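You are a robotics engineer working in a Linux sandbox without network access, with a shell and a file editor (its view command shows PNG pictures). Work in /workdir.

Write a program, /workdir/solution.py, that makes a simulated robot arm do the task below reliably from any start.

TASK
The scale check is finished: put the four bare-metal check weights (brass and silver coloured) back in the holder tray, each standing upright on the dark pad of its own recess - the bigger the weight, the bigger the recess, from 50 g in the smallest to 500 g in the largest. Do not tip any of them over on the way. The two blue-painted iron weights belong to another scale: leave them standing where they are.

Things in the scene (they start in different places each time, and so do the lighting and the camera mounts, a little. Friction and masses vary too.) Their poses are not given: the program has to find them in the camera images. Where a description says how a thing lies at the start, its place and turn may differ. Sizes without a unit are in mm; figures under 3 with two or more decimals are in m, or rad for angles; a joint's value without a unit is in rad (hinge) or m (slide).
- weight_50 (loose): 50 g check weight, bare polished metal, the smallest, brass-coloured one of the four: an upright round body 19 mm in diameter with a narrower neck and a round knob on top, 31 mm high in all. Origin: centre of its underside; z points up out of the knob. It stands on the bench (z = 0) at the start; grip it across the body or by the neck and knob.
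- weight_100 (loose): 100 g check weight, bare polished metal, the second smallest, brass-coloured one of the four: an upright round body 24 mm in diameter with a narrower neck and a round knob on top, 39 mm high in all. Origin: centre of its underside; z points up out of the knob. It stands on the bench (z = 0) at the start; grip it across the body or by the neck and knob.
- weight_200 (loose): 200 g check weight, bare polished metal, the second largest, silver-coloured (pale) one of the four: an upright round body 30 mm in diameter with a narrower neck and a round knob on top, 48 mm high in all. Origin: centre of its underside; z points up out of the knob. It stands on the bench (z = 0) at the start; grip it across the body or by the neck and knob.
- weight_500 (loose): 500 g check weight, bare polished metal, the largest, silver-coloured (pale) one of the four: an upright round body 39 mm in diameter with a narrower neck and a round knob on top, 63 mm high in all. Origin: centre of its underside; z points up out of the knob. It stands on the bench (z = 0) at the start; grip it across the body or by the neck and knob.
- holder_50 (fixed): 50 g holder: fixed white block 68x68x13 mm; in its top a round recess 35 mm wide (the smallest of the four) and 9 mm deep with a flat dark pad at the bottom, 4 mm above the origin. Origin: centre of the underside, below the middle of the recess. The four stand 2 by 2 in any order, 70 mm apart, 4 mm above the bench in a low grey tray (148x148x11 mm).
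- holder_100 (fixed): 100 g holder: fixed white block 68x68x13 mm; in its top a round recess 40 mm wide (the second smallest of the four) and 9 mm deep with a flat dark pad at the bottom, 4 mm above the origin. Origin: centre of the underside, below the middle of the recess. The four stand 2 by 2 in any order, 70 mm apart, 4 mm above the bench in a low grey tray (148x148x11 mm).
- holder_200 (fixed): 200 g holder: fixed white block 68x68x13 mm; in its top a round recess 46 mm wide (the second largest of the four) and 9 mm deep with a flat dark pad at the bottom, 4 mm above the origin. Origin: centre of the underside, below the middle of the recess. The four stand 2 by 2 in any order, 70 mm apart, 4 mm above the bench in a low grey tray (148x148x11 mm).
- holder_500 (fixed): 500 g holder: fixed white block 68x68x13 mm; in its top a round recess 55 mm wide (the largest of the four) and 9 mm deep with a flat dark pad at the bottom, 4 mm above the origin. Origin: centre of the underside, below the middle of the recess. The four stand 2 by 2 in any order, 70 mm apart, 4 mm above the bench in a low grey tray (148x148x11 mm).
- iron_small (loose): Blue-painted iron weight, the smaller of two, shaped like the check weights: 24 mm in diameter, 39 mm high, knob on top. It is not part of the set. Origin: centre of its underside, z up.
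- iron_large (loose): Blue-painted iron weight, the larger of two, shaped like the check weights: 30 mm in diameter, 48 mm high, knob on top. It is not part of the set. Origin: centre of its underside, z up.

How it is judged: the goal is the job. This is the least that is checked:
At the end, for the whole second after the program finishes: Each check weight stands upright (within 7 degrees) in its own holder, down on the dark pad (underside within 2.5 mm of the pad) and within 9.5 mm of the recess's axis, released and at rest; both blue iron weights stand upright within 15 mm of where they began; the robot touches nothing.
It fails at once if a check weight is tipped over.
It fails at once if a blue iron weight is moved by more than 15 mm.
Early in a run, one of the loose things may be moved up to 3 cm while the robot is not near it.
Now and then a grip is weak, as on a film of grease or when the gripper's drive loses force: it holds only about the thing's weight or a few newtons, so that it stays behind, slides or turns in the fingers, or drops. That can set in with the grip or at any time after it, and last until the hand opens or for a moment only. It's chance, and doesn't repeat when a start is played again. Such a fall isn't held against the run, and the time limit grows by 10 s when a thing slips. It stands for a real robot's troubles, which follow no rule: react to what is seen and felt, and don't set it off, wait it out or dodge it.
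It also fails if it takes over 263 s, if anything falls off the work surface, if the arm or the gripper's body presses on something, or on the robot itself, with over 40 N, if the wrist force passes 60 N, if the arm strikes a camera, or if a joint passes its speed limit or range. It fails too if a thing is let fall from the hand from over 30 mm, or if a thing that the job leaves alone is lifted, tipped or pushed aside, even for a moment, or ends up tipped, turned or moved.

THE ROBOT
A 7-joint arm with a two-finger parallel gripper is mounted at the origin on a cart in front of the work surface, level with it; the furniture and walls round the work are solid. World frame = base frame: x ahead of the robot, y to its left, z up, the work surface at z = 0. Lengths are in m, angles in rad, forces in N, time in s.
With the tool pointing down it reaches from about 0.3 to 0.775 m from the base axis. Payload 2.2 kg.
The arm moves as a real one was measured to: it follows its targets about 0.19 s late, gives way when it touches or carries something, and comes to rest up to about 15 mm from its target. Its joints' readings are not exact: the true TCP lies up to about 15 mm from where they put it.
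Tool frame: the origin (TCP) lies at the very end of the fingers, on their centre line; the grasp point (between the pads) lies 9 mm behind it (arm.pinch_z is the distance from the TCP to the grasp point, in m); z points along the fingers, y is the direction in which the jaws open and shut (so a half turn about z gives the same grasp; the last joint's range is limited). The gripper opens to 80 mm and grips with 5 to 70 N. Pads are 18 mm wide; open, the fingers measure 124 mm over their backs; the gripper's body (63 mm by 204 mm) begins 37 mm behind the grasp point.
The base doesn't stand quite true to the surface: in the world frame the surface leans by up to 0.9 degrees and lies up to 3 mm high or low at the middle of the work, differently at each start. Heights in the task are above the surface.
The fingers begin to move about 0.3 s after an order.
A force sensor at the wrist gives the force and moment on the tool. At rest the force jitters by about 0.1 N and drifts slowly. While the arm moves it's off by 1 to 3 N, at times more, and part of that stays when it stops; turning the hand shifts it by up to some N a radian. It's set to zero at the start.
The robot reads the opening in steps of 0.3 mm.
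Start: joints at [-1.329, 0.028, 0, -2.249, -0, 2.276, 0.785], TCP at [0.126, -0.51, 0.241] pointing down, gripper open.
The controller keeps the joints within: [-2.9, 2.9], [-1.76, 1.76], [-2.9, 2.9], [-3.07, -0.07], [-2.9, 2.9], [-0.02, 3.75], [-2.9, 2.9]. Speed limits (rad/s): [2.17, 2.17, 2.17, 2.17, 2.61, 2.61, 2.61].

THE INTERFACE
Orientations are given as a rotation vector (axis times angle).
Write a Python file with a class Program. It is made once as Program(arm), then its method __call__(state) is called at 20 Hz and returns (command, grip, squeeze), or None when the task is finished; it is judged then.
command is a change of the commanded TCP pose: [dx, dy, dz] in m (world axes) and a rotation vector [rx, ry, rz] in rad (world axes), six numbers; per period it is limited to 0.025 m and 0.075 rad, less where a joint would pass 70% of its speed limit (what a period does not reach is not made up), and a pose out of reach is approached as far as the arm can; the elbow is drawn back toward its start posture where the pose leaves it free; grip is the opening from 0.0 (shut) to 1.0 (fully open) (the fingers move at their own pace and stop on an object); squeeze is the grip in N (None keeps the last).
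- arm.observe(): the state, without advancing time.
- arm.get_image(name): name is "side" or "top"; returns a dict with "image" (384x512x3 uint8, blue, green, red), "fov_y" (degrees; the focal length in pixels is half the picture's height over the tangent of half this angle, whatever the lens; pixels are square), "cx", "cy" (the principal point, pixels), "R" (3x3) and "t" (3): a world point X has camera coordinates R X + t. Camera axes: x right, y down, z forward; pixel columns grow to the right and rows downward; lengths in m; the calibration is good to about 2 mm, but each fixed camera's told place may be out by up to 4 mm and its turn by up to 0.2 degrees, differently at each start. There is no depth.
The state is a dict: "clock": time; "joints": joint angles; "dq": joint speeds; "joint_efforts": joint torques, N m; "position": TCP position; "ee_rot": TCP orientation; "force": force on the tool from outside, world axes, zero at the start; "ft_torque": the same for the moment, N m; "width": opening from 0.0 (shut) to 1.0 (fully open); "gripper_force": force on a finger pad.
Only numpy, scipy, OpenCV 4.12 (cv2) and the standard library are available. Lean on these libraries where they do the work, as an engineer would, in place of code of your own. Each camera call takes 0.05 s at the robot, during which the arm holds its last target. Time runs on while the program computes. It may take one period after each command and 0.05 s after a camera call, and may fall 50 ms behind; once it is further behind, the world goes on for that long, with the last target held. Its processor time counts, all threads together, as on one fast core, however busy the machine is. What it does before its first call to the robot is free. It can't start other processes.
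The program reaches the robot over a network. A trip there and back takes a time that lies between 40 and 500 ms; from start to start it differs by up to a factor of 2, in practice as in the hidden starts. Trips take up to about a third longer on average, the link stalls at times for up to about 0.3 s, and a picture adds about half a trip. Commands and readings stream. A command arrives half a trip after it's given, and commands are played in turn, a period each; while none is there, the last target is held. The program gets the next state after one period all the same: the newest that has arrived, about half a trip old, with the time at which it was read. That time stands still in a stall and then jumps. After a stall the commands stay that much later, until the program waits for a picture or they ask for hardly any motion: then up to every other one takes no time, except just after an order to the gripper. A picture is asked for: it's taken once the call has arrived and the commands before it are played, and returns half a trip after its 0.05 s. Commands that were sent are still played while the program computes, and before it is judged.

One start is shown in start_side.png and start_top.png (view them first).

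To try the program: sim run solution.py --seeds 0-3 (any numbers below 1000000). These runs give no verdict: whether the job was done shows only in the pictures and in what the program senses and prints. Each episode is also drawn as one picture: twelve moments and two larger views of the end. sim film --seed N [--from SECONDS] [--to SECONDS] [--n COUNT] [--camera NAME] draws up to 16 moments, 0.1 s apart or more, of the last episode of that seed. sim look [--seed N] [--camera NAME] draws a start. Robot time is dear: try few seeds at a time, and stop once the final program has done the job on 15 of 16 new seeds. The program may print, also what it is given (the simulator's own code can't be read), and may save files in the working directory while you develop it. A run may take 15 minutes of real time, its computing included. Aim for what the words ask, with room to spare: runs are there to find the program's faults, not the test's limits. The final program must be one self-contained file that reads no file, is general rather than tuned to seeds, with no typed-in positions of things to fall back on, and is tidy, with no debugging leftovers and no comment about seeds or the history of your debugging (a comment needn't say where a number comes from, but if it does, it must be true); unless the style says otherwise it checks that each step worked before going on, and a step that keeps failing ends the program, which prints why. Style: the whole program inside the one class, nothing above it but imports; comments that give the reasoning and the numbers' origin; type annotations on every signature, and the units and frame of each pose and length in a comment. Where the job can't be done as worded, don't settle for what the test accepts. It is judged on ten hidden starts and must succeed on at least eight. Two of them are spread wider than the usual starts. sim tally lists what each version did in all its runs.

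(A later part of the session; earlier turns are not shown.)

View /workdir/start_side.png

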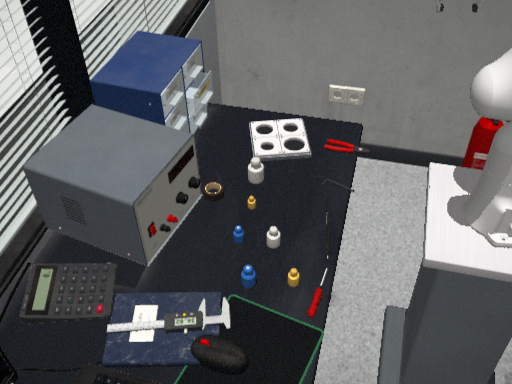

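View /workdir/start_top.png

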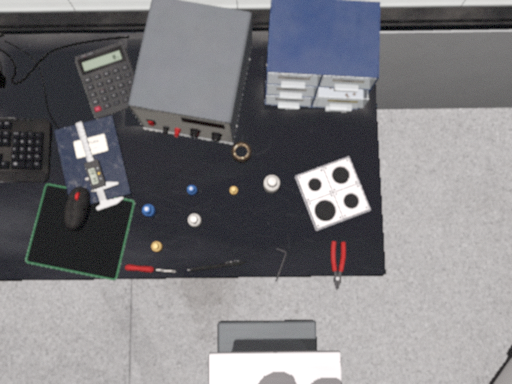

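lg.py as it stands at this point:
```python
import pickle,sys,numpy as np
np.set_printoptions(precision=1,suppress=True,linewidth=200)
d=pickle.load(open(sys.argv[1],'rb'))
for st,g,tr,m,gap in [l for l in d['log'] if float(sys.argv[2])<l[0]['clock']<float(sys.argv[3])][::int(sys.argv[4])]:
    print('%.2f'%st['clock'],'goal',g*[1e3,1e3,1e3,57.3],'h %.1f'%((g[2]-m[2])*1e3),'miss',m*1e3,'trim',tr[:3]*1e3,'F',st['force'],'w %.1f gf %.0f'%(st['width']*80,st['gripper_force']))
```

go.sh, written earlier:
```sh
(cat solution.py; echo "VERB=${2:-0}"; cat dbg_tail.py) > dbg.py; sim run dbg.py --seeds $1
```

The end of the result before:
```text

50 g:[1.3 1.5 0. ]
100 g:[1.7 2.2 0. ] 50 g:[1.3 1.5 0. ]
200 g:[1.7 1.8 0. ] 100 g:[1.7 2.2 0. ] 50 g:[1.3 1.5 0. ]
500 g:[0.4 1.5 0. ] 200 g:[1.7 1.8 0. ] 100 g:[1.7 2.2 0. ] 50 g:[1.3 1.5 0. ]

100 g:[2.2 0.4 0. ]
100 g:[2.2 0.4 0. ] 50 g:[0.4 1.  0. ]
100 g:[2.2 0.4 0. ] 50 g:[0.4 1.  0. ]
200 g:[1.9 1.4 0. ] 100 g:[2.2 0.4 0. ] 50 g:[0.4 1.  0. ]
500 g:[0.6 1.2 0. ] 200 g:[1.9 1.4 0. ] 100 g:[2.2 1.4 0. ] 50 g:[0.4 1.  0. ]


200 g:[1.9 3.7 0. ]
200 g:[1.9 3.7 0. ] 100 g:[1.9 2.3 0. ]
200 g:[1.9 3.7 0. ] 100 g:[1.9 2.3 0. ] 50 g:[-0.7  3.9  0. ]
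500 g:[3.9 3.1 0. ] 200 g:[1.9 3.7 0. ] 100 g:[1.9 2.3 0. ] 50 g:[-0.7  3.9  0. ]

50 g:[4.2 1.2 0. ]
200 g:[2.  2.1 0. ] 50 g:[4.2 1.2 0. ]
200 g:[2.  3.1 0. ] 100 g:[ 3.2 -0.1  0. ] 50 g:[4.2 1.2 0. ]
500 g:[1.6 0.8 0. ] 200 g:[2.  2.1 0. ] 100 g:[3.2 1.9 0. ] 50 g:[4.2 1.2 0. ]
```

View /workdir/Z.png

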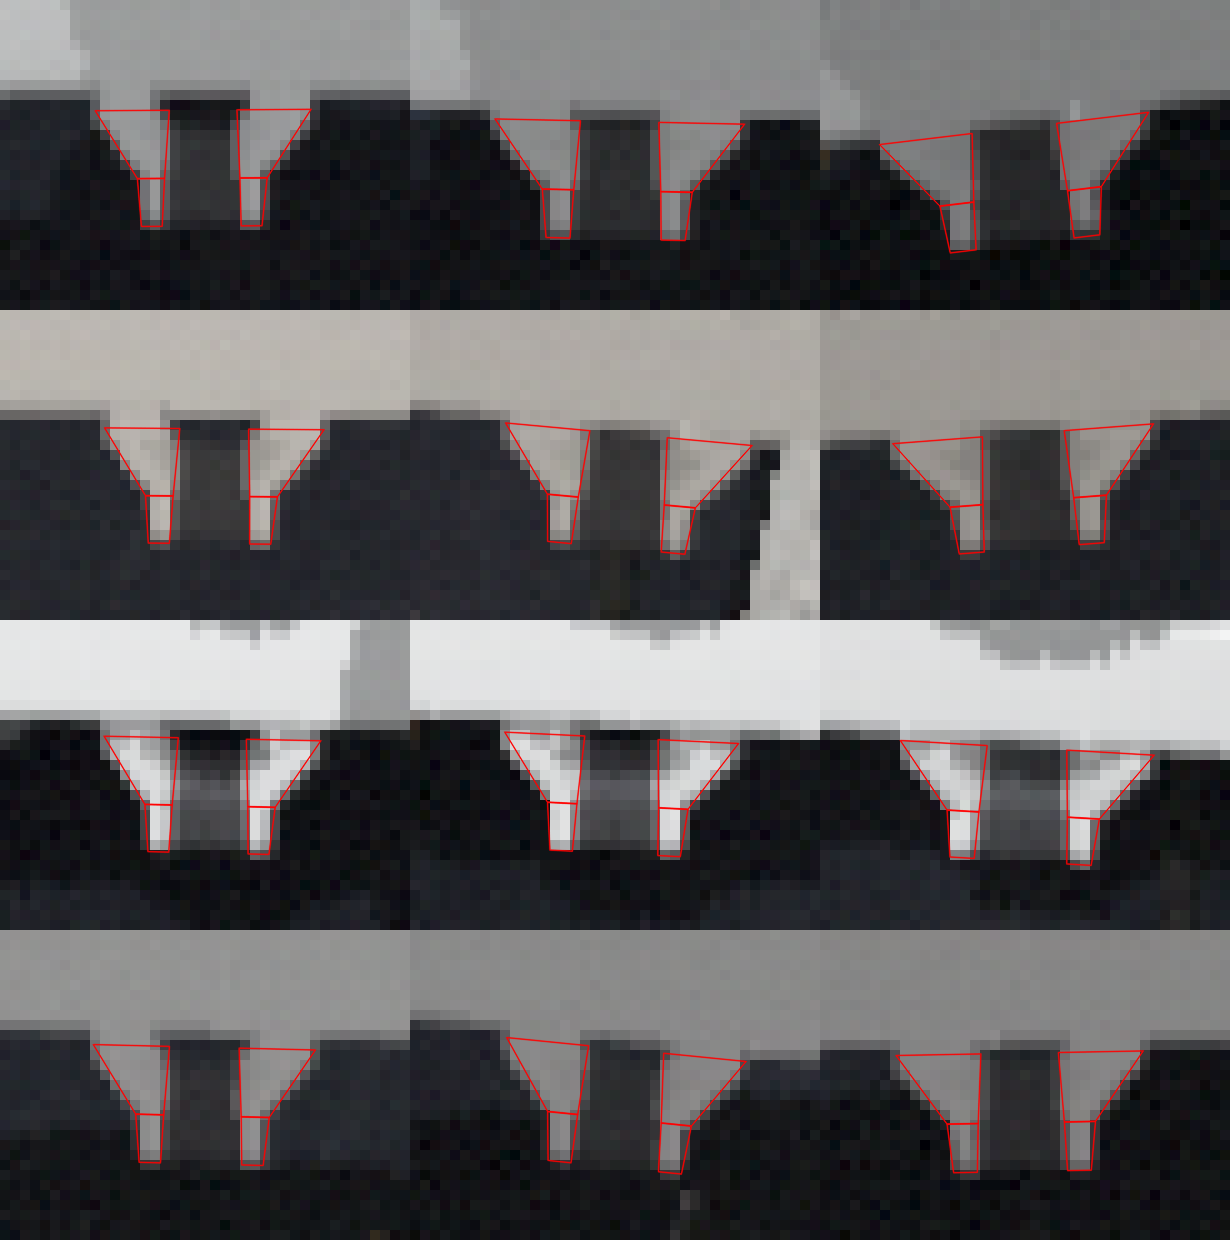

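```bash
cd /workdir; cat > sw.py <<'E'
import pickle,sys,numpy as np
np.set_printoptions(precision=1,suppress=True,linewidth=200)
for f in sys.argv[1:]:
    log=pickle.load(open(f,'rb'))['log'];out=[]
    for i in range(1,len(log)):
        if log[i][0]['clock']>33 and (log[i][4]==0)!=(log[i-1][4]==0) and log[i][1][2]<.06:
            h0=log[i][1][2]-log[i][3][2];M=[]
            for st,g,tr,m,gap in log[i:i+80]:
                if np.abs(g[:2]-log[i][1][:2]).max()>1e-4 or g[2]-m[2]>h0+.03: break
                u=g[:2]/np.linalg.norm(g[:2]);M.append((m[:2]@u,m[:2]@[-u[1],u[0]]))
            M=np.array(M)*1e3;out.append(('lift' if log[i][4]==0 else 'rel')+str(M[np.abs(M).argmax(0),[0,1]]))
    print(f,*out)
E
sh go.sh 4-7 | tee o.txt; python3 sw.py $(grep -o 'ex/r_.*pk' o.txt)
```

```text
seed 4: ran (181.67 s, 4.61 s of it while the program computed)
  peaks (forces smoothed over 0.04 s; joint_speed as a share of its limit): {'wrist_N': 15.57, 'joint_speed': 0.57}
  printed:
    7.5   contact h 24.3 [ 0.1 -0.   0.  -0.8 -0.1 -1. ] [-2.4  0.2  6.8]
    16.2 fingers 0.79 [0.2 0.3] [427.5 -22.5  48.1]
    22.3   contact h 0.4 [-0.5  0.7  0.   2.8  1.7 -9.7] [-2.6 -0.6  8.3]
    27.8 fingers 0.76 [0.5 0.3] [368.6 191.   49.5]
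    34.0   contact h -2.2 [-0.1  0.3  0.   0.8 -0.8  0.9] [-1.1 -1.5  5.2]
    38.7 fingers 0.78 [0.5 1.7] [575.6 358.9  51.6]
    39.5 cal [ 6.1  8.1  2.8 -2.7  7.9 -2.7 -1.   0.1  1.8  0.2  1.6 -2.3  0.3 -1.  -2.6  0.4 -0.9  1.2  1.6 -8.7 -2. ] off [-5.4 -0.  -6.5] 
        res px [ 0.2 -0.2 -0.1 -0.3  0.   0.3] touch [ 0.2  0.1 -0.2]
    42.2 look
    42.2 >> 500 g pick [564.5 142.4] yaw 0/0 room 20 h 43
    51.9   settle 4.1s [-2.  -0.5  1.6 -0.8  2.3 -0. ]
    56.8   fingers w 37.7 F 40 [ 0.6  0.1 -0.9 -0.3 -0.6  0. ] [ 0.9 -0.2 -0. ] [ 0.5 -0.5  0.5]
    66.2   settle 4.5s [-3.5  0.5  1.4 -0.4  5.4  0.2]
    70.0   contact h 33.2 [ 0.2 -0.2 -0.  -0.5  4.1 -0.1] [-0.2 -0.   1.3]
    70.0   landed early by 0.9
    74.3 look 500 g:[0.8 1.2]
    74.3 >> 200 g pick [471.1 210.3] yaw 25/40 room 20 h 39
    84.0   settle 4.5s [-2.  -0.9  0.2 -0.9  2.2 -0.2]
    88.7   fingers w 28.7 F 40 [ 0.5  0.1 -0.9 -0.3 -0.7  0. ] [ 1.3 -0.3 -0.1] [1.1 0.1 0.6]
    98.3   settle 3.4s [-2.5  0.5  1.  -1.7  1.6  1. ]
    102.2   contact h 22.9 [-0.1 -0.1 -0.  -0.4  3.2  0.9] [0.5 0.7 2.7]
    102.2   landed early by 0.2
    106.3 look 500 g:[0.8 1.2] 200 g:[2.2 1.1]
    106.3 >> 50 g pick [534.2 318.3] yaw -20/-20 room 18 h 30
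    116.4   fingers w 17.1 F 40 [ 1.3  0.4 -0.1 -1.4 -2.2 -0.7] [ 0.8 -0.1  0. ] [ 0.3 -0.4  0.3]
    126.4   contact h 20.7 [ 2.3 -0.4  0.  -0.8  5.  -0.1] [ 0.  -0.1  4.6]
    126.4   landed early by 0.7
    130.5 look 500 g:[0.8 1.2] 200 g:[2.2 1.1] 50 g:[-0.1 -0. ]
    130.5 >> 100 g pick [409.5 233.9] yaw -14/10 room 19 h 35
    139.6   settle 4.1s [-1.5 -0.8  0.1 -0.8  1.6 -0.3]
    144.0   fingers w 22.1 F 40 [ 0.6  0.2 -0.9 -0.4 -0.8  0.1] [ 0.8 -0.4  0.1] [ 0.4 -0.4  0.8]
    The grip on the 100 g weight is failing.
    153.2   contact h 17.5 [-0.8  0.1  0.   0.7 -1.4 -1.3] [-0.2  0.5  7.2]
    153.2   landed early by -2.5
    157.3 look 500 g:[0.8 1.2] 200 g:[2.2 1.1] 100 g:[ 4.1 -1.3] 50 g:[-0.1 -0. ]
    157.3 >> 100 g pick [ 510.8 -134.3] yaw 5/10 room 16 h 35
    168.7   fingers w 22.1 F 40 [ 0.8 -0.5 -1.   0.  -0.9  3.6] [ 0.9 -0.3  0.1] [ 0.8 -0.   0. ]
    175.1   contact h 20.1 [-1.4 -0.2 -0.   0.9  4.3 -1.8] [ 0.  -0.1  4.1]
    175.1   landed early by 0.1
    179.0 look 500 g:[0.8 1.2] 200 g:[2.2 1.1] 100 g:[1.1 1.7] 50 g:[-0.1 -0. ]
    Done: all four check weights are seen standing in their recesses.
    /workdir/ex/r_2151689.pk
seed 5: ran (162.82 s, 4.45 s of it while the program computed)
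  peaks (forces smoothed over 0.04 s; joint_speed as a share of its limit): {'wrist_N': 11.71, 'joint_speed': 0.5}
  printed:
    8.0   contact h 18.4 [ 1.1 -0.5  0.  -2.5 -0.1 -0.2] [-3.   0.2  6.2]
    16.9 fingers 0.78 [1.5 1.5] [523.   68.3  44.3]
    20.7 fingers 0.78 [ 0.3 -0.7] [407.2 197.9  45.4]
    25.3   contact h 1.0 [-0.2  0.1  0.  -0.3 -0.1  3.7] [-3.6 -2.1 10.1]
    31.2   contact h 1.2 [-0.2  0.6 -0.   1.9 -0.6  0.1] [-2.3 -2.   4.6]
    36.2 fingers 0.77 [0.5 0.8] [498.1 348.1  49.7]
    37.0 cal [ 4.7  2.4  4.9 -4.6  3.9 -1.7 -0.2  0.4  1.   0.6  0.4 -0.3  0.6 -0.3 -1.6  0.9 -0.9  0.3 -0.9  2.3 13.2] off [-5.9  0.9 -3.7] 
        res px [ 0.   0.1 -0.1 -0.4  0.1  0.2] touch [-0.1 -0.   0.1]
    39.6 look
    39.6 >> 50 g pick [571.  300.1] yaw 14/0 room 20 h 30
    51.1   fingers w 17.1 F 40 [ 1.3  0.5 -1.3 -0.5 -2.2 -0.4] [-0.7 -0.9  0.3] [-0.7 -1.2  0.6]
    61.6   contact h 20.8 [ 3.3 -0.6 -0.   0.8  3.4 -5.9] [-1.7 -0.5  4.7]
    61.6   landed early by 0.8
    65.9 look 50 g:[0.3 0.4]
    65.9 >> 500 g pick [477.   17.2] yaw 20/20 room 20 h 43
    75.4   settle 4.5s [-3.6 -0.6  0.5  0.3  6.   9.2]
    80.5   fingers w 37.5 F 40 [ 0.3 -0.1 -0.7 -0.7 -0.5 -0.4] [-0.3 -0.8  0.2] [-1.2 -0.6  1.3]
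    89.6   settle 4.5s [-2.7  0.8 -0.4 -0.8  1.7 -1.1]
    93.8   contact h 32.1 [-1.5  0.2 -0.   0.6  6.  -1.4] [-1.2 -0.7  0.7]
    93.8   landed early by -0.2
    98.0 look 500 g:[ 2.3 -0.5] 50 g:[0.3 0.4]
    98.0 >> 200 g pick [506.9 131.7] yaw -75/0 room 20 h 39
    108.9   settle 4.5s [-3.4 -0.8  0.  -1.4  4.2 -0.9]
    113.8   fingers w 28.7 F 40 [ 0.4  0.  -0.7 -0.4 -0.6  0. ] [-0.2 -0.4  0.4] [-0.8 -0.3  0.9]
    124.0   contact h 22.2 [-1.6  0.3  0.   0.9  5.2  0.3] [-1.  -0.2  2.5]
    124.0   landed early by -0.5
    128.0 look 500 g:[ 2.3 -0.5] 200 g:[ 1.6 -0.3] 50 g:[0.3 0.4]
    128.0 >> 100 g pick [495.8 174. ] yaw 0/-70 room 9 h 35
    137.8   settle 4.5s [-3.8 -1.2 -0.3 -2.6  4.2 -2.7]
    142.6   fingers w 22.4 F 40 [ 0.4  0.   0.1 -0.5 -0.3  0.1] [-0.6 -0.4  0. ] [-0.7 -0.7  0.4]
    151.4   settle 4.0s [-0.8  0.1  1.8  0.4  0.9  0.1]
    155.3   contact h 17.8 [-1.3  0.4 -0.   1.2  3.8 -0.1] [-0.5  0.2  4. ]
    155.3   landed early by -2.2
    159.5 look 500 g:[ 2.3 -0.5] 200 g:[ 1.6 -0.3] 100 g:[1.8 0.4] 50 g:[0.3 0.4]
    Done: all four check weights are seen standing in their recesses.
    /workdir/ex/r_2151353.pk
seed 6: ran (180.0 s, 5.33 s of it while the program computed)
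  peaks (forces smoothed over 0.04 s; joint_speed as a share of its limit): {'wrist_N': 10.3, 'joint_speed': 0.49}
  printed:
    7.4   contact h 22.9 [ 0.1 -0.1  0.  -1.2 -0.3  0.3] [-4.9  0.2  7.9]
    15.8 fingers 0.70 [-1.3  0. ] [ 545.6 -121.1   48.4]
    19.8 fingers 0.76 [ 0.8 -0.2] [376.2 118.2  47.1]
    25.0   contact h 1.1 [-0.8  0.   0.  -0.8  0.2  0.3] [-6.8 -2.2 15.2]
    31.1   contact h -0.8 [-0.6  0.8 -0.   6.3  2.6 -4.5] [-3.1 -1.6  4.8]
    36.5 fingers 0.76 [0. 1.] [487.1 338.5  50.4]
    37.2 cal [ 3.5  6.9  3.8 -0.4  3.6 -0.7 -0.1  0.5 -1.   0.9  0.2 -1.6 -0.1  0.7  0.1 -0.1  0.1 -0.1  2.2 -7.2  3.7] off [-4.9  0.8 -4.7] 
        res px [-0.  -0.   0.1 -0.3 -0.1  0.2] touch [ 0.1  0.2 -0.1]
    39.9 look
    39.9 >> 200 g pick [569.1 119.5] yaw 0/0 room 20 h 39
    50.2   fingers w 28.4 F 40 [-0.   0.5  0.1  4.2 -0.4 -4. ] [-0.9 -0.2 -0.2] [-1.3 -0.2  0.1]
    59.0   settle 4.3s [-2.   0.2  1.8 -0.4  4.8 -0.1]
    62.9   contact h 23.1 [ 0.2 -0.1  0.  -0.6  2.5 -0.2] [-2.1 -0.1  2.8]
    62.9   landed early by 0.4
    67.2 look 200 g:[2.5 0.1]
    67.2 >> 500 g pick [506.7 236. ] yaw 0/0 room 20 h 43
    77.0   settle 4.5s [-1.9 -0.9  0.  -0.6  1.8 -0.1]
    82.0   fingers w 37.7 F 40 [ 0.3  0.1 -0.7 -0.3 -0.6  0. ] [-1.1 -0.4  0.1] [-1.5 -0.6  0.8]
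    92.4   contact h 38.1 [ 2.7 -0.8 -0.  -2.   4.5  1.1] [-2.2  0.1 -0.6]
    92.4   landed early by 5.8
    96.5 look 500 g:[-0.9  0.5] 200 g:[2.5 0.1]
    96.5 >> 500 g pick [521.  -74.1] yaw 0/0 room 20 h 43
    105.7   settle 4.5s [-2.1  0.1  2.3  2.1  2.1  5.7]
    110.7   fingers w 37.7 F 40 [ 0.8 -0.3 -0.4 -1.  -0.4  0.8] [-0.9 -0.4  0.1] [-1.6  0.1  1. ]
    117.3   contact h 35.9 [-0.7 -0.  -0.  -0.3  4.4 -0. ] [-2.3  0.1 -0.7]
    117.3   landed early by 3.6
    121.4 look 500 g:[1.1 0.5] 200 g:[2.5 0.1]
    121.4 >> 50 g pick [452.8 286.8] yaw 25/85 room 11 h 30
    131.4   settle 4.5s [-1.9 -1.2  0.1 -1.   1.8 -0.2]
    135.8   fingers w 17.3 F 40 [ 1.2  0.7 -0.8 -0.2 -0.5  0.1] [-1.3 -0.5 -0.3] [-1.4 -0.6  0.2]
    143.9   settle 3.0s [-0.8 -0.   1.7 -0.5  0.9 -0.6]
    147.3   contact h 19.6 [ 1.1 -0.1  0.  -0.4  4.1  0.2] [-1.9 -1.2  4.3]
    147.3   landed early by -0.4
    151.7 look 500 g:[1.1 0.5] 200 g:[2.5 0.1] 50 g:[3.7 0.8]
    151.7 >> 100 g pick [610.7 271.2] yaw 0/50 room 16 h 35
    162.4   fingers w 21.9 F 40 [ 1.1  0.4 -0.9 -0.4 -2.3 -0.3] [-1.4  0.  -0.2] [-1.5 -0.3  0.4]
    172.5   contact h 21.4 [ 2.5 -0.2 -0.  -0.3  2.6  0.4] [-2.1 -0.6  3.7]
    172.5   landed early by 1.4
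    176.9 look 500 g:[1.1 0.5] 200 g:[2.5 0.1] 100 g:[1.7 2.5] 50 g:[3.7 0.8]
    Done: all four check weights are seen standing in their recesses.
    /workdir/ex/r_2151656.pk
seed 7: ran (167.52 s, 4.27 s of it while the program computed)
  peaks (forces smoothed over 0.04 s; joint_speed as a share of its limit): {'wrist_N': 10.63, 'joint_speed': 0.62}
  printed:
    7.5   contact h 21.0 [ 0.6 -0.3  0.  -1.4 -0.   0. ] [-3.7  1.2  6.3]
    16.0 fingers 0.77 [-0.3  0.3] [444.9 -32.1  44.8]
    21.6   contact h 1.6 [ 0.   0.5 -0.   1.2 -0.5  1.1] [-2.8 -0.7  3.4]
    27.3   contact h -0.3 [-0.3  0.6  0.   3.5  2.6 -2.9] [-4.  -1.7  6.3]
    33.0 fingers 0.80 [0.8 0.8] [425.6 219.4  48.1]
    36.7 fingers 0.79 [-0.2  1.2] [585.4 346.2  53.1]
    37.5 cal [ 7.7  6.2  2.8 -1.4  5.8  3.3  0.1  0.3  0.2  0.6 -0.1 -0.8  0.6  0.5 -0.9  1.  -0.5 -1.5  0.4  6.8 12.1] off [-4.6  3.8 -4.3] 
        res px [ 0.1 -0.3  0.1 -0.1 -0.1  0.3] touch [-0.   0.1 -0.1]
    40.2 look
    40.2 >> 200 g pick [457.1 137. ] yaw 0/0 room 20 h 39
    50.6   settle 4.5s [-2.9 -1.5  0.8 -0.4  4.4 11. ]
    55.5   fingers w 28.7 F 40 [ 0.4  0.  -0.7 -0.5 -0.7 -0.2] [-0.5  0.1 -0. ] [-1.   0.3  0.2]
    64.1   settle 3.5s [-2.1  0.4  1.7  0.4  1.  -0.4]
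    68.1   contact h 22.7 [ 0.  -0.1  0.  -0.5  3.7 -0.2] [-1.6  0.2  3. ]
    68.1   landed early by 0.0
    72.4 look 200 g:[2.7 0.6]
    72.4 >> 50 g pick [514.7 196.5] yaw 80/0 room 19 h 30
    82.5   settle 4.5s [-3.1 -1.1  0.4 -1.5  4.2 -0. ]
    87.0   fingers w 17.3 F 40 [ 0.9  0.3 -0.2 -0.3 -0.3  0.1] [-0.7 -0.3 -0. ] [-1.  -0.5  0.3]
    97.0   settle 4.5s [-3.3  0.7  0.7  1.7  8.1 -0. ]
    100.3   contact h 19.7 [ 1.  -0.   0.   0.5 -1.2  0.1] [-1.1  0.3  4.2]
    100.3   landed early by -0.3
    104.4 look 200 g:[2.7 0.6] 50 g:[ 2.4 -0.6]
    104.4 >> 100 g pick [554.8 249.8] yaw -45/40 room 17 h 35
    114.6   settle 4.5s [-2.9 -1.3  0.1 -1.3  3.1 -0.1]
    119.1   fingers w 22.1 F 40 [ 0.9  0.3 -0.7 -0.2 -0.4  0.1] [-0.2 -0.2 -0.2] [-0.7 -0.2  0.3]
    128.8   contact h 19.8 [-1.4  0.3  0.  -0.2  0.8  0.1] [-1.5  0.3  3.6]
    128.8   landed early by -0.2
    133.1 look 200 g:[2.7 0.6] 100 g:[3.7 0.3] 50 g:[ 2.4 -0.6]
    133.1 >> 500 g pick [484.4 273.6] yaw 20/20 room 20 h 43
    142.5   settle 4.2s [-1.4 -0.7 -0.  -0.3  1.2 -0.1]
    147.5   fingers w 37.5 F 40 [ 0.3  0.1 -0.6 -0.3 -0.7  0. ] [-0.4  0.1 -0.2] [-1.3 -0.4  0.7]
    156.7   settle 3.4s [-1.1 -0.1  1.9 -2.2  1.   0.9]
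    160.5   contact h 32.2 [-1.  -0.1  0.  -1.1  4.4  0.7] [-1.4  0.2 -0.6]
    160.5   landed early by -0.2
    164.6 look 500 g:[2.2 0.7] 200 g:[2.7 0.6] 100 g:[3.7 0.3] 50 g:[ 2.4 -0.6]
    Done: all four check weights are seen standing in their recesses.
    /workdir/ex/r_2151411.pk
seed 4 drawn, picture: /workdir/pics/film_24_4.png
seed 5 drawn, picture: /workdir/pics/film_24_5.png
seed 6 drawn, picture: /workdir/pics/film_24_6.png
seed 7 drawn, picture: /workdir/pics/film_24_7.png
4 run
ex/r_2151689.pk lift[-4.6  0.6] rel[-3.  -0.5] lift[-2.1  0.2] rel[-4.7 -0.5] lift[-2.6 -0.5] rel[ 1.1 -0.5] lift[-1.1  0.3] rel[-6.2 -7. ] lift[-1.9 -0.2] rel[-3.2 -0.5]
ex/r_2151353.pk lift[-2.5 -0.2] rel[2.3 0.4] lift[-3.   0.4] rel[-5.4 -0.2] lift[-2.6  0.3] rel[-3.3  0.8] lift[-3.9  0.3] rel[-4.7 -0.6]
ex/r_2151656.pk lift[-3.2  0.9] rel[-5.  -0.1] lift[-3.7  0.5] rel[ 1.5 -0.8] lift[-3.1  0.4] rel[-2.1 -0.2] lift[-2.1  0.2] rel[-4.   0.5] lift[-3.2 -0.3] rel[-2.3  0.4]
ex/r_2151411.pk lift[-1.7  0.4] rel[-4.3  0.1] lift[-2.1  0.2] rel[-4.1 -0.6] lift[-3.3  0.1] rel[-4.3  0.3] lift[-4.1  0.1] rel[-3.9 -0.7]
```

```bash
cd /workdir; python3 lg.py ex/r_2151656.pk 71.5 95 6; echo;  python3 lg.py ex/r_2151656.pk 114.5 119 4; echo; python3 lg.py ex/r_2151689.pk 144 155 5
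```

```text
71.86 goal [506.7 236.  107.8   0. ] h 108.6 miss [-0.8  1.7 -0.8 -7.8 14.5 -6.6] trim [-0.  0.  0.] F [-0.9 -0.2 -0.3] w 57.1 gf 0
72.17 goal [506.7 236.   84.4   0. ] h 108.5 miss [ -0.7   1.6 -24.1  -6.8  15.1  -7.2] trim [-0.  0.  0.] F [-0.9 -0.1  0.1] w 57.1 gf 0
72.47 goal [506.7 236.   69.    0. ] h 102.8 miss [ -1.1   3.2 -33.8   2.3  10.4  -6.8] trim [-0.  0.  0.] F [-1.  -0.5  0.3] w 57.1 gf 0
72.78 goal [506.7 236.   69.    0. ] h 77.6 miss [-0.5  2.9 -8.6  2.1  4.2 -6.8] trim [-0.  0.  0.] F [-0.9  0.1 -1.1] w 57.1 gf 0
73.07 goal [506.7 236.   69.    0. ] h 65.8 miss [-1.7  2.9  3.2  6.3  2.6 -7.4] trim [-0.2  0.3  0.3] F [-0.9  0.  -0.3] w 57.1 gf 0
73.37 goal [506.7 236.   69.    0. ] h 66.3 miss [-3.1  1.8  2.7  7.8  5.6 -1.3] trim [-1.   1.   1.2] F [-1.1  0.2  0.1] w 57.1 gf 0
73.67 goal [506.7 236.   69.    0. ] h 66.0 miss [-2.9  0.8  3.   7.2  4.4  5.4] trim [-1.9  1.4  2. ] F [-1.1  0.1  0.3] w 57.1 gf 0
73.97 goal [506.7 236.   69.    0. ] h 65.7 miss [-2.5 -0.1  3.3  4.6  1.9  6.6] trim [-2.7  1.4  3. ] F [-1.2  0.1  0.2] w 57.1 gf 0
74.26 goal [506.7 236.   69.    0. ] h 65.4 miss [-2.1 -0.6  3.6  2.4 -0.3  5.5] trim [-3.4  1.3  4. ] F [-1.1  0.2  0.1] w 57.1 gf 0
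74.58 goal [506.7 236.   69.    0. ] h 65.1 miss [-1.9 -1.   3.9  0.6 -2.   3.5] trim [-4.   1.1  5.1] F [-1.1  0.2 -0.1] w 57.1 gf 0
74.88 goal [506.7 236.   69.    0. ] h 65.1 miss [-1.9 -1.1  3.9 -0.4 -2.5  1.8] trim [-4.5  0.7  6.3] F [-1.  -0.  -0.1] w 57.1 gf 0
75.17 goal [506.7 236.   69.    0. ] h 66.2 miss [-2.4 -1.3  2.8 -1.2 -0.9  0.6] trim [-5.1  0.4  7.3] F [-1.  -0.2 -0.1] w 57.1 gf 0
75.47 goal [506.7 236.   69.    0. ] h 67.4 miss [-2.9 -1.5  1.6 -1.7  0.9  0. ] trim [-5.9 -0.   8. ] F [-1.1 -0.3 -0.1] w 57.1 gf 0
75.78 goal [506.7 236.   69.    0. ] h 68.3 miss [-3.2 -1.6  0.7 -1.8  2.4 -0.3] trim [-6.9 -0.5  8.3] F [-1.3 -0.2 -0.4] w 57.1 gf 0
76.07 goal [506.7 236.   69.    0. ] h 68.8 miss [-3.5 -1.6  0.2 -1.8  3.2 -0.3] trim [-7.9 -1.   8.4] F [-1.2  0.1 -0.2] w 57.1 gf 0
76.38 goal [506.7 236.   69.    0. ] h 69.0 miss [-3.6 -1.6  0.  -1.8  3.6 -0.3] trim [-9.  -1.5  8.4] F [-1.2 -0.1 -0.3] w 57.1 gf 0
76.67 goal [506.7 236.   69.    0. ] h 69.0 miss [-3.2 -1.4  0.  -1.4  3.1 -0.2] trim [-10.   -2.    8.4] F [-1.1 -0.1 -0.4] w 57.1 gf 0
76.97 goal [506.7 236.   69.    0. ] h 69.0 miss [-2.1 -0.9  0.  -0.7  1.9 -0.1] trim [-10.8  -2.3   8.4] F [-0.9 -0.  -0.4] w 57.1 gf 0
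77.28 goal [506.7 236.   61.5   0. ] h 69.0 miss [-1.1 -0.5 -7.5 -0.1  0.9 -0.1] trim [-11.2  -2.5   8.4] F [-1.1 -0.3 -0.4] w 57.1 gf 0
77.58 goal [506.7 236.   54.    0. ] h 68.1 miss [  0.4   0.3 -14.1   1.3  -1.7  -0. ] trim [-11.4  -2.5   8.4] F [-1.1 -0.3 -0.2] w 57.1 gf 0
77.88 goal [506.7 236.   46.5   0. ] h 65.5 miss [  3.2   1.7 -19.    2.7  -3.7   0.1] trim [-10.7  -2.2   8.4] F [-0.4 -0.1  0.3] w 57.1 gf 0
78.17 goal [506.7 236.   39.    0. ] h 60.2 miss [  4.3   2.1 -21.2   1.8  -2.6   0. ] trim [-9.5 -1.6  8.4] F [-0.8 -0.5  0. ] w 57.1 gf 0
78.47 goal [506.7 236.   31.5   0. ] h 52.0 miss [  5.    2.3 -20.5   0.6  -2.   -0. ] trim [-8.1 -1.   8.4] F [-0.8 -0.1 -0.2] w 57.1 gf 0
78.78 goal [506.7 236.   24.3   0. ] h 44.6 miss [  5.8   2.5 -20.3  -0.3  -1.5  -0. ] trim [-6.5 -0.2  8.4] F [-1.   0.1 -0. ] w 57.1 gf 0
79.07 goal [506.7 236.   24.3   0. ] h 37.7 miss [  6.    2.6 -13.4  -0.9  -1.2  -0. ] trim [-6.5 -0.2  8.4] F [-0.8 -0.3  0. ] w 57.1 gf 0
79.38 goal [506.7 236.   24.3   0. ] h 32.0 miss [ 4.8  2.  -7.7 -0.8 -1.8  0. ] trim [-6.  -0.   7.6] F [-1.2 -0.2 -0.1] w 57.1 gf 0
79.67 goal [506.7 236.   24.3   0. ] h 31.9 miss [ 4.1  1.7 -7.6 -1.2 -1.1  0. ] trim [-4.7  0.5  5.4] F [-1.1 -0.5 -0.1] w 57.1 gf 0
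79.97 goal [506.7 236.   24.3   0. ] h 31.2 miss [ 3.5  1.4 -6.9 -1.  -1.   0. ] trim [-3.5  1.   3.2] F [-1.2 -0.4  0.1] w 57.1 gf 0
80.26 goal [506.7 236.   24.3   0. ] h 29.0 miss [ 2.5  1.  -4.7 -0.7 -0.9  0. ] trim [-2.7  1.4  1.5] F [-1.1 -0.   0.3] w 57.1 gf 0
80.58 goal [506.7 236.   24.3   0. ] h 26.7 miss [ 1.3  0.5 -2.4 -0.4 -0.8  0. ] trim [-2.2  1.6  0.5] F [-1.1  0.   0.2] w 57.1 gf 0
80.88 goal [506.7 236.   24.3   0. ] h 25.1 miss [ 0.4  0.1 -0.8 -0.3 -0.7  0. ] trim [-1.9  1.6  0.1] F [-0.8 -0.2  0. ] w 57.1 gf 0
81.16 goal [506.7 236.   24.3   0. ] h 24.3 miss [-0.1 -0.1 -0.  -0.2 -0.5  0. ] trim [-1.9  1.6  0.1] F [-0.9 -0.2  0.2] w 57.1 gf 0
81.47 goal [506.7 236.   24.3   0. ] h 24.0 miss [-0.3 -0.2  0.3 -0.1 -0.4  0. ] trim [-1.9  1.6  0.1] F [-0.8 -0.1 -0. ] w 57.1 gf 0
81.78 goal [506.7 236.   24.3   0. ] h 24.0 miss [-0.6  0.3  0.3  0.1 -0.1  0.4] trim [-1.9  1.6  0.1] F [-1.8 -0.2  0.5] w 37.7 gf 40
82.08 goal [506.7 236.   25.2   0. ] h 24.0 miss [-0.6  0.3  1.2  0.  -0.2  0.3] trim [-1.9  1.6  0.1] F [-1.5 -0.7  0.9] w 37.7 gf 40
82.38 goal [506.7 236.   35.2   0. ] h 24.0 miss [-0.6  0.3 11.2  0.  -0.2  0.3] trim [-1.9  1.6  0.1] F [-1.6 -0.5  1. ] w 37.7 gf 40
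82.66 goal [506.7 236.   49.8   0. ] h 24.2 miss [-0.7  0.2 25.6 -0.1  0.2  0.1] trim [-1.9  1.6  0.1] F [-1.   0.2 -5.8] w 37.7 gf 40
82.97 goal [506.7 236.   63.5   0. ] h 33.0 miss [-1.3 -0.5 30.4  1.7 -2.6 -0.4] trim [-1.9  1.6  0.1] F [-0.8 -0.1 -5.8] w 37.7 gf 40
83.26 goal [506.7 236.   68.    0. ] h 49.9 miss [-3.3 -1.3 18.1  2.4 -1.9 -0.2] trim [-1.9  1.6  0.1] F [-1.1 -0.3 -5.2] w 37.2 gf 40
83.56 goal [506.7 236.   68.    0. ] h 62.4 miss [-3.3 -1.3  5.6  3.  -1.4 -0.1] trim [-1.9  1.6  0.1] F [-0.9 -0.1 -5.6] w 37.2 gf 40
83.88 goal [506.7 236.   68.    0. ] h 65.4 miss [-2.4 -0.9  2.6  3.2 -1.4 -0.2] trim [-2.3  1.5  0.5] F [-1.1 -0.3 -5.6] w 37.2 gf 40
84.17 goal [508.9 217.9  68.    0. ] h 65.1 miss [  0.2 -18.7   2.9   3.7  -2.4  -0.2] trim [-1.2  0.8  1.3] F [-0.7 -0.1 -5.6] w 37.2 gf 40
84.47 goal [513.5 177.5  68.    0. ] h 65.2 miss [  3.9 -56.9   2.8   5.   -2.    0. ] trim [-0.7  0.4  2.2] F [-1.1  0.1 -5.7] w 37.2 gf 40
84.76 goal [517.9 136.1  68.    0. ] h 63.7 miss [  2.6 -76.4   4.3  13.4  -5.1   0.2] trim [-0.3  0.2  3.2] F [-1.3  0.8 -5.3] w 37.2 gf 40
85.06 goal [521.8  94.7  68.    0. ] h 63.9 miss [ -0.4 -72.6   4.1  19.1 -14.1   3.8] trim [-0.2  0.1  4.6] F [-0.7 -0.1 -5.3] w 37.2 gf 40
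85.38 goal [524.9  53.3  68.    0. ] h 65.9 miss [ -1.8 -69.8   2.1  18.9 -16.4   4.3] trim [-0.1  0.1  5.4] F [-0.9  0.1 -4.7] w 37.2 gf 40
85.67 goal [526.8  11.7  68.    0. ] h 67.4 miss [ -3.2 -69.7   0.6  18.3 -17.7   4.3] trim [-0.1  0.   5.8] F [-1.4 -0.2 -5.9] w 37.2 gf 40
85.97 goal [526.7 -29.9  68.    0. ] h 68.3 miss [ -5.7 -70.4  -0.3  17.3 -18.8   4.4] trim [-0.   0.   5.8] F [-1.  -0.  -5.5] w 37.2 gf 40
86.28 goal [523.4 -66.1  68.    0. ] h 68.7 miss [-10.1 -63.6  -0.7  16.1 -19.9   4.3] trim [-0.   0.   5.6] F [-1.1  0.2 -5.1] w 37.2 gf 40
86.58 goal [521.9 -74.6  68.    0. ] h 68.8 miss [ -9.9 -30.4  -0.8  14.8 -20.7   4.3] trim [-0.   0.   5.5] F [-1.5  0.6 -6.2] w 37.2 gf 40
86.88 goal [521.9 -74.6  67.1   0. ] h 68.7 miss [ -6.4   0.   -1.6  13.8 -21.5   5.3] trim [-0.   0.   5.5] F [-1.2 -0.4 -5.5] w 37.2 gf 40
87.17 goal [521.9 -74.6  60.1   0. ] h 68.3 miss [ -5.6   2.8  -8.2  13.3 -21.8   4.4] trim [-0.   0.   5.5] F [-1.1  0.  -5.4] w 37.2 gf 40
87.47 goal [521.9 -74.6  58.3   0. ] h 68.2 miss [-7.4  1.6 -9.8 14.2 -7.6  2.1] trim [-0.   0.   5.5] F [-1.2 -0.  -5.4] w 37.2 gf 40
87.77 goal [521.9 -74.6  58.3   0. ] h 63.0 miss [-7.1  1.5 -4.7 13.2 -3.6  2.7] trim [-0.   0.   5.5] F [-1.2 -0.1 -5.2] w 37.2 gf 40
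88.08 goal [521.9 -74.6  58.3   0. ] h 60.9 miss [-6.8  1.4 -2.6 11.4 -3.8  3.3] trim [-1.7  0.4  4.8] F [-1.2 -0.  -5.2] w 37.2 gf 40
88.38 goal [521.9 -74.6  58.3   0. ] h 60.9 miss [-6.9  1.1 -2.6  9.4 -3.1  3.8] trim [-3.7  0.8  4. ] F [-1.2 -0.1 -5.4] w 37.2 gf 40
88.67 goal [521.9 -74.6  58.3   0. ] h 60.2 miss [-6.3  0.9 -1.9  6.7 -1.9  5. ] trim [-5.8  1.1  3.3] F [-1.2 -0.  -5.5] w 37.2 gf 40
88.97 goal [521.9 -74.6  58.3   0. ] h 58.6 miss [-4.3  0.6 -0.3  4.1 -1.5  4.6] trim [-7.3  1.3  3.1] F [-1.3 -0.2 -5.4] w 37.2 gf 40
89.28 goal [521.9 -74.6  58.3   0. ] h 57.3 miss [-2.7  0.4  1.   2.  -1.2  3.1] trim [-8.3  1.4  3.2] F [-1.2 -0.2 -5.7] w 37.2 gf 40
89.58 goal [521.9 -74.6  57.1   0. ] h 56.5 miss [-1.7  0.2  0.6  0.3 -1.1  1.8] trim [-8.9  1.5  3.5] F [-0.9  0.1 -5.3] w 37.2 gf 40
89.87 goal [521.9 -74.6  53.5   0. ] h 56.1 miss [-1.1  0.1 -2.5 -0.9 -0.9  1.2] trim [-9.3  1.6  3.5] F [-0.9 -0.2 -5.3] w 37.2 gf 40
90.17 goal [521.9 -74.6  49.9   0. ] h 55.3 miss [-0.2 -0.1 -5.3 -1.7  0.4  1. ] trim [-9.5  1.5  3.5] F [-1.   0.1 -5.5] w 37.2 gf 40
90.47 goal [521.9 -74.6  46.3   0. ] h 53.8 miss [ 1.2 -0.4 -7.5 -2.2  1.5  1.1] trim [-9.3  1.4  3.5] F [-1.2  0.1 -5.6] w 37.2 gf 40
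90.77 goal [521.9 -74.6  42.7   0. ] h 50.6 miss [ 1.8 -0.6 -7.9 -2.5  1.8  1.2] trim [-8.9  1.3  3.5] F [-1.  -0.2 -5.3] w 37.2 gf 40
91.08 goal [521.9 -74.6  39.1   0. ] h 46.7 miss [ 2.4 -0.7 -7.6 -2.6  1.5  1.3] trim [-8.2  1.1  3.5] F [-0.9  0.1 -5.2] w 37.2 gf 40
91.38 goal [521.9 -74.6  35.5   0. ] h 43.2 miss [ 3.  -0.8 -7.7 -2.7  1.2  1.3] trim [-7.4  0.9  3.5] F [-0.9  0.1 -5.5] w 37.2 gf 40
91.67 goal [521.9 -74.6  31.9   0. ] h 39.7 miss [ 3.6 -0.8 -7.8 -2.6  1.   1.3] trim [-6.4  0.7  3.5] F [-0.8 -0.3 -5.5] w 37.2 gf 40
91.97 goal [521.9 -74.6  28.3   0. ] h 38.3 miss [  3.5  -0.9 -10.   -2.3   2.7   1.2] trim [-5.5  0.4  3.5] F [-1.  -0.2 -3.4] w 37.2 gf 40
92.28 goal [521.9 -74.6  24.7   0. ] h 38.1 miss [  3.   -0.9 -13.4  -2.1   4.1   1.1] trim [-4.6  0.2  3.5] F [-1.9 -0.1 -1.4] w 37.2 gf 40
92.58 goal [521.9 -74.6  38.1   0. ] h 38.0 miss [ 1.9 -0.6  0.  -1.8  5.9  1.2] trim [-4.4  0.1  3.5] F [-2.5  0.2  1.1] w 37.2 gf 40
92.87 goal [521.9 -74.6  38.1   0. ] h 38.2 miss [ 0.6 -0.4 -0.1 -1.5  7.8  1.3] trim [-4.4  0.1  3.5] F [-1.3  0.1 -2.2] w 37.2 gf 40
93.17 goal [521.9 -74.6  38.1   0. ] h 38.1 miss [ 0.6 -0.4 -0.1 -1.6  7.7  1.3] trim [-4.4  0.1  3.5] F [-1.2  0.  -1.4] w 37.2 gf 40
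93.47 goal [521.9 -74.6  38.1   0. ] h 38.3 miss [ 0.2 -0.5 -0.2 -1.9  8.3  1.2] trim [-4.4  0.1  3.5] F [-0.9  0.1  0.1] w 50.5 gf 0
93.78 goal [521.9 -74.6  38.1   0. ] h 38.3 miss [ 0.3 -0.3 -0.2 -2.   8.3  1.7] trim [-4.4  0.1  3.5] F [-0.9  0.1  0.1] w 57.1 gf 0
94.07 goal [521.9 -74.6  47.1   0. ] h 38.3 miss [ 0.3 -0.4  8.8 -2.3  8.4  1.7] trim [-4.4  0.1  3.5] F [-0.8 -0.1  0. ] w 57.1 gf 0
94.37 goal [521.9 -74.6  84.8   0. ] h 38.3 miss [ 0.3 -0.4 46.5 -2.5  8.4  1.8] trim [-4.4  0.1  3.5] F [-0.8  0.2  0. ] w 57.1 gf 0
94.67 goal [521.9 -74.6 109.1   0. ] h 50.9 miss [ 0.1 -0.7 58.2 -5.   0.   1.6] trim [-4.4  0.1  3.5] F [-1.   0.1 -0.4] w 57.1 gf 0
94.97 goal [ 498.7 -100.6  119.4    0. ] h 93.6 miss [-25.6 -27.   25.8  -8.9  -2.3   1.5] trim [-2.6  0.1  2. ] F [-0.1  0.6  0.2] w 57.1 gf 0

114.55 goal [521.9 -74.6  57.1   0. ] h 56.1 miss [-0.6  0.5  1.   2.1 -2.2 -1.5] trim [-2.   1.   1.2] F [-1.  -0.1 -5.4] w 37.7 gf 40
114.75 goal [521.9 -74.6  54.7   0. ] h 56.2 miss [-0.7  0.5 -1.5  1.9 -2.  -1.3] trim [-2.1  1.1  1.2] F [-1.3 -0.3 -5.3] w 37.7 gf 40
114.95 goal [521.9 -74.6  52.3   0. ] h 56.2 miss [-1.   0.5 -3.8  1.7 -1.4 -1. ] trim [-2.3  1.2  1.2] F [-1.1  0.  -5.4] w 37.5 gf 40
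115.16 goal [521.9 -74.6  49.9   0. ] h 55.6 miss [-1.   0.5 -5.6  1.4 -0.7 -0.7] trim [-2.5  1.3  1.2] F [-1.   0.1 -5.4] w 37.5 gf 40
115.36 goal [521.9 -74.6  47.5   0. ] h 53.4 miss [-0.9  0.4 -5.9  1.  -0.2 -0.5] trim [-2.7  1.3  1.2] F [-1.  -0.1 -5.4] w 37.5 gf 40
115.55 goal [521.9 -74.6  45.1   0. ] h 50.8 miss [-0.5  0.3 -5.7  0.6 -0.2 -0.3] trim [-2.8  1.4  1.2] F [-1.3 -0.2 -5.6] w 37.5 gf 40
115.75 goal [521.9 -74.6  42.7   0. ] h 48.4 miss [-0.2  0.2 -5.7  0.2 -0.1 -0.2] trim [-2.9  1.4  1.2] F [-1.2 -0.2 -5.4] w 37.5 gf 40
115.95 goal [521.9 -74.6  40.3   0. ] h 46.1 miss [ 0.1  0.1 -5.8 -0.   0.1 -0.1] trim [-2.9  1.5  1.2] F [-1.2 -0.  -5.5] w 37.5 gf 40
116.16 goal [521.9 -74.6  37.9   0. ] h 43.7 miss [ 0.4 -0.  -5.7 -0.3  0.1 -0. ] trim [-2.8  1.5  1.2] F [-0.8 -0.2 -5.5] w 37.5 gf 40
116.35 goal [521.9 -74.6  35.5   0. ] h 41.4 miss [ 0.8 -0.1 -5.9 -0.4  0.2 -0. ] trim [-2.7  1.5  1.2] F [-0.9 -0.1 -5.7] w 37.5 gf 40
116.56 goal [521.9 -74.6  33.1   0. ] h 39.0 miss [ 0.9 -0.2 -5.9 -0.6  0.2  0. ] trim [-2.5  1.4  1.2] F [-0.9 -0.2 -5.7] w 37.5 gf 40
116.75 goal [521.9 -74.6  30.7   0. ] h 36.8 miss [ 0.8 -0.2 -6.  -0.8  0.2  0. ] trim [-2.3  1.4  1.2] F [-1.  -0.1 -5.6] w 37.5 gf 40
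116.95 goal [521.9 -74.6  28.3   0. ] h 36.0 miss [-0.  -0.1 -7.7 -0.6  1.8 -0. ] trim [-2.3  1.4  1.2] F [-1.2 -0.  -3.7] w 37.5 gf 40
117.16 goal [521.9 -74.6  25.9   0. ] h 36.0 miss [ -0.4  -0.1 -10.   -0.4   3.1  -0. ] trim [-2.3  1.3  1.2] F [-2.   0.1 -1.8] w 37.5 gf 40
117.36 goal [521.9 -74.6  35.9   0. ] h 35.9 miss [-0.8 -0.   0.  -0.2  4.8 -0. ] trim [-2.4  1.3  1.2] F [-2.4  0.2 -0.3] w 37.5 gf 40
117.56 goal [521.9 -74.6  35.9   0. ] h 35.9 miss [-1.2  0.   0.1 -0.   6.4 -0. ] trim [-2.4  1.3  1.2] F [-2.5 -0.   1.2] w 37.5 gf 40
117.76 goal [521.9 -74.6  35.9   0. ] h 35.9 miss [-1.5  0.1 -0.   0.1  7.4 -0. ] trim [-2.4  1.3  1.2] F [-1.9 -0.1 -1.5] w 37.5 gf 40
117.96 goal [521.9 -74.6  35.9   0. ] h 35.9 miss [-1.5  0.1  0.   0.1  7.4 -0. ] trim [-2.4  1.3  1.2] F [-1.9 -0.2 -0.3] w 37.5 gf 40
118.16 goal [521.9 -74.6  35.9   0. ] h 35.9 miss [-1.5  0.1  0.   0.1  7.3 -0. ] trim [-2.4  1.3  1.2] F [-2.2 -0.   0. ] w 37.5 gf 40
118.36 goal [521.9 -74.6  35.9   0. ] h 35.9 miss [-1.6  0.1  0.   0.1  7.5 -0.1] trim [-2.4  1.3  1.2] F [-0.9 -0.1  0. ] w 49.0 gf 0
118.56 goal [521.9 -74.6  35.9   0. ] h 35.9 miss [-1.6  0.1  0.   0.1  7.5 -0.1] trim [-2.4  1.3  1.2] F [-1.3 -0.1  0.1] w 56.8 gf 0
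118.76 goal [521.9 -74.6  35.9   0. ] h 35.9 miss [-1.6  0.1  0.   0.1  7.5 -0.1] trim [-2.4  1.3  1.2] F [-1.1 -0.3 -0.2] w 57.1 gf 0
118.96 goal [521.9 -74.6  45.2   0. ] h 35.9 miss [-1.6  0.1  9.3  0.1  7.5 -0.1] trim [-2.4  1.3  1.2] F [-1.1 -0.2 -0.2] w 57.1 gf 0

144.03 goal [409.5 233.9  12.3 -15. ] h 11.9 miss [-0.1 -0.1  0.4 -0.3 -0.7  0. ] trim [-2.7  0.9  0.6] F [ 0.4 -0.4  0.8] w 22.1 gf 40
144.28 goal [409.5 233.9  18.3 -15. ] h 11.9 miss [-0.1 -0.1  6.4 -0.3 -0.7  0. ] trim [-2.7  0.9  0.6] F [ 0.2 -0.6  1.4] w 22.1 gf 40
144.53 goal [409.5 233.9  30.  -15. ] h 11.9 miss [-0.2 -0.1 18.1 -0.6 -0.8  0. ] trim [-2.7  0.9  0.6] F [ 0.6 -0.4 -0.4] w 22.1 gf 40
144.77 goal [409.5 233.9  41.7 -15. ] h 15.1 miss [-0.4 -0.2 26.5  0.5 -2.4 -0. ] trim [-2.7  0.9  0.6] F [ 0.8 -0.3 -1.2] w 22.1 gf 40
145.03 goal [409.5 233.9  47.7 -15. ] h 28.1 miss [-1.  -0.3 19.6  2.6 -3.7  0. ] trim [-2.7  0.9  0.6] F [ 0.5 -0.3 -1.3] w 22.1 gf 40
145.28 goal [409.5 233.9  48.  -15. ] h 40.7 miss [-1.  -0.2  7.3  3.4 -2.9  0. ] trim [-2.7  0.9  0.6] F [ 0.7 -0.3 -1. ] w 22.1 gf 40
145.53 goal [409.5 233.9  48.  -15. ] h 46.9 miss [-0.4  0.   1.1  3.1 -1.6 -0.1] trim [-2.7  0.9  0.6] F [ 0.6 -0.3 -0.6] w 22.1 gf 40
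145.78 goal [409.1 233.1  48.  -14.9] h 47.1 miss [-0.  -0.3  0.9  3.5 -2.3  2.4] trim [-2.4  0.8  0.8] F [ 0.6 -0.5 -0.9] w 22.1 gf 40
146.03 goal [402.  217.3  48.  -12.5] h 46.9 miss [ -7.  -16.    1.1   3.8  -2.5  44. ] trim [-1.4  0.5  1.1] F [ 0.8 -0.4 -0.9] w 22.1 gf 40
146.28 goal [392.3 184.9  48.   -9.3] h 46.4 miss [-16.8 -47.1   1.5   4.8  -3.   91.8] trim [-0.8  0.3  1.4] F [ 1.1 -0.1 -0.7] w 22.1 gf 40
146.29 goal [386.5 150.8  48.   -6.6] h 46.2 miss [-22.6 -80.9   1.8   5.3  -3.2 135.8] trim [-0.5  0.2  1.4] F [ 1.2 -0.2 -0.6] w 22.1 gf 40
146.78 goal [384.3 116.2  48.   -4.3] h 43.2 miss [-15.1 -82.2   4.7  15.9 -15.8 111.7] trim [-0.3  0.1  2.8] F [ 0.8  0.2 -0.8] w 22.1 gf 40
147.03 goal [385.8  81.5  48.   -2.2] h 43.2 miss [ -8.8 -94.4   4.8  15.  -15.4 107.1] trim [-0.2  0.1  3.9] F [ 0.9  0.8 -0.4] w 22.1 gf 40
147.27 goal [391.2  47.3  48.   -0.2] h 43.4 miss [  0.  -92.4   4.6  15.2 -17.3 102.9] trim [-0.1  0.   5.1] F [ 0.4 -0.5 -1.1] w 22.1 gf 40
147.53 goal [400.4  13.9  48.    1.7] h 45.6 miss [ 10.3 -89.6   2.3  13.7 -18.1  95.7] trim [-0.1  0.   5.9] F [ 1.2 -0.9 -1. ] w 22.1 gf 40
147.78 goal [413.4 -18.2  48.    3.5] h 47.7 miss [ 20.7 -87.4   0.2  12.1 -18.3  90.5] trim [-0.   0.   6.2] F [ 0.5  0.6 -1.1] w 22.1 gf 40
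148.03 goal [430.2 -48.6  48.    5.1] h 49.3 miss [ 32.3 -83.5  -1.4  10.4 -16.   85.9] trim [-0.  0.  6.] F [ 0.6 -0.6 -0.9] w 22.1 gf 40
148.27 goal [450.2 -76.9  48.    6.7] h 52.0 miss [ 45.6 -80.   -4.    8.8  -7.3  82.3] trim [-0.   0.   5.3] F [ 1.1 -0.1 -1.4] w 22.1 gf 40
148.52 goal [ 473.3 -102.8   48.     8.2] h 57.7 miss [ 54.2 -75.   -9.7   8.8  15.4  77.3] trim [-0.   0.   3.4] F [ 0.6 -0.3 -0.6] w 22.1 gf 40
148.78 goal [ 496.7 -124.6   48.     9.5] h 58.8 miss [ 60.1 -66.8 -10.8  11.1  19.5  69.7] trim [-0.   0.   0.7] F [ 0.5  0.2 -0.8] w 22.1 gf 40
149.02 goal [ 506.7 -133.    48.    10. ] h 58.1 miss [ 50.  -48.7 -10.2  13.8  18.9  52.2] trim [-0.   0.  -1.9] F [ 0.6  0.1 -0.5] w 22.1 gf 40
149.28 goal [ 506.7 -133.    48.    10. ] h 56.1 miss [ 26.2 -22.3  -8.1  17.2  17.4  26.6] trim [-0.   0.  -1.9] F [ 1.  -0.8 -0.6] w 22.1 gf 40
149.53 goal [ 506.7 -133.    46.1   10. ] h 52.1 miss [ 6.5 -3.6 -6.1 20.  16.  10.4] trim [-0.   0.  -1.9] F [ 1.  -0.9 -1.2] w 22.1 gf 40
149.78 goal [ 506.7 -133.    43.2   10. ] h 47.4 miss [ 0.2  0.3 -4.2 19.6 14.3  5.5] trim [-0.   0.  -1.9] F [ 1.  -0.2 -1.1] w 22.1 gf 40
150.02 goal [ 506.7 -133.    43.    10. ] h 46.6 miss [-0.8 -0.4 -3.7 18.3 14.5  4.4] trim [-0.   0.  -1.9] F [ 0.8 -0.3 -0.7] w 22.1 gf 40
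150.28 goal [ 506.7 -133.    43.    10. ] h 43.1 miss [-2.4  0.4 -0.2 16.8 12.1  5.3] trim [-0.   0.  -1.9] F [ 0.9 -0.2 -0.6] w 22.1 gf 40
150.53 goal [ 506.7 -133.    43.    10. ] h 40.0 miss [-2.8  0.7  2.9 15.2  8.9  5.8] trim [-0.   0.  -1.9] F [ 1.1 -0.3 -0.7] w 22.4 gf 19
150.78 goal [ 506.7 -133.    43.    10. ] h 39.9 miss [-3.3  0.7  3.  14.5  9.5  6.1] trim [-0.   0.  -1.9] F [ 1.3 -0.1 -0.8] w 22.4 gf 19
151.03 goal [ 506.7 -133.    43.    10. ] h 40.0 miss [-3.4  0.6  3.  13.8  9.9  6.4] trim [-0.   0.  -1.9] F [ 1.3 -0.4 -0.7] w 22.4 gf 19
151.28 goal [ 506.7 -133.    43.    10. ] h 40.0 miss [-3.4  0.6  3.  13.  10.   6.7] trim [-0.2  0.  -1.7] F [ 1.1 -0.4 -0.9] w 22.4 gf 19
151.53 goal [ 506.7 -133.    39.4   10. ] h 40.0 miss [-3.4  0.5 -0.6 12.4 10.2  6.9] trim [-1.   0.2 -1.4] F [ 1.  -0.4 -0.7] w 22.4 gf 19
151.78 goal [ 506.7 -133.    33.4   10. ] h 39.9 miss [-3.4  0.4 -6.6 11.8 10.4  7.2] trim [-1.9  0.3 -1.4] F [ 1.1 -0.4 -1. ] w 22.4 gf 19
152.03 goal [ 506.7 -133.    27.4   10. ] h 39.3 miss [ -3.1   0.3 -12.    9.9   9.6   7.2] trim [-2.7  0.4 -1.4] F [ 1.3 -0.5 -0.7] w 22.4 gf 19
152.28 goal [ 506.7 -133.    21.4   10. ] h 34.2 miss [ -0.8  -0.  -12.8   6.    1.2   5.2] trim [-3.2  0.4 -1.4] F [ 1.3 -0.3 -0.8] w 22.4 gf 19
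152.53 goal [ 506.7 -133.    15.4   10. ] h 28.5 miss [  0.7  -0.2 -13.1   2.5  -6.8   3.1] trim [-3.1  0.4 -1.4] F [ 0.9 -0.  -1.1] w 22.4 gf 19
152.78 goal [ 506.7 -133.     9.4   10. ] h 22.7 miss [  1.4  -0.1 -13.3   0.5  -9.5   1. ] trim [-2.9  0.3 -1.4] F [ 1.1 -0.3 -1.1] w 22.4 gf 19
153.03 goal [ 506.7 -133.     3.4   10. ] h 19.0 miss [  0.6  -0.1 -15.6  -0.1  -7.   -0.5] trim [-2.6  0.3 -1.4] F [0.5 0.2 2.2] w 22.4 gf 19
153.28 goal [ 506.7 -133.    17.5   10. ] h 17.5 miss [-1.4  0.3  0.   1.2  0.7 -1.4] trim [-2.6  0.3 -1.4] F [0.4 0.5 6.1] w 22.6 gf 20
153.53 goal [ 506.7 -133.    17.5   10. ] h 17.3 miss [-4.1  1.3  0.2  3.2  9.8 -1.4] trim [-2.6  0.3 -1.4] F [0.5 0.1 8.7] w 22.6 gf 19
153.78 goal [ 506.7 -133.    17.5   10. ] h 17.4 miss [-5.9  1.9  0.2  4.6 15.9 -1.2] trim [-2.6  0.3 -1.4] F [ 1.3 -0.4  3. ] w 22.6 gf 19
154.03 goal [ 506.7 -133.    17.5   10. ] h 17.4 miss [-5.9  1.9  0.2  4.4 16.  -1.1] trim [-2.6  0.3 -1.4] F [ 1.  -0.4  3.2] w 22.6 gf 19
154.28 goal [ 506.7 -133.    17.5   10. ] h 17.5 miss [-5.3 -3.8  0.  -0.8 14.  -8.5] trim [-2.6  0.3 -1.4] F [-9.8 10.7 18.4] w 36.5 gf 10
154.53 goal [ 506.7 -133.    17.5   10. ] h 17.7 miss [ -4.9  -5.9  -0.2  -2.7  12.9 -11.4] trim [-2.6  0.3 -1.4] F [-3.9  4.7  9. ] w 42.0 gf 4
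154.78 goal [ 506.7 -133.    22.9   10. ] h 17.7 miss [ -4.9  -5.9   5.2  -2.7  12.9 -11.4] trim [-2.6  0.3 -1.4] F [-3.9  4.9  9.3] w 42.0 gf 4
```

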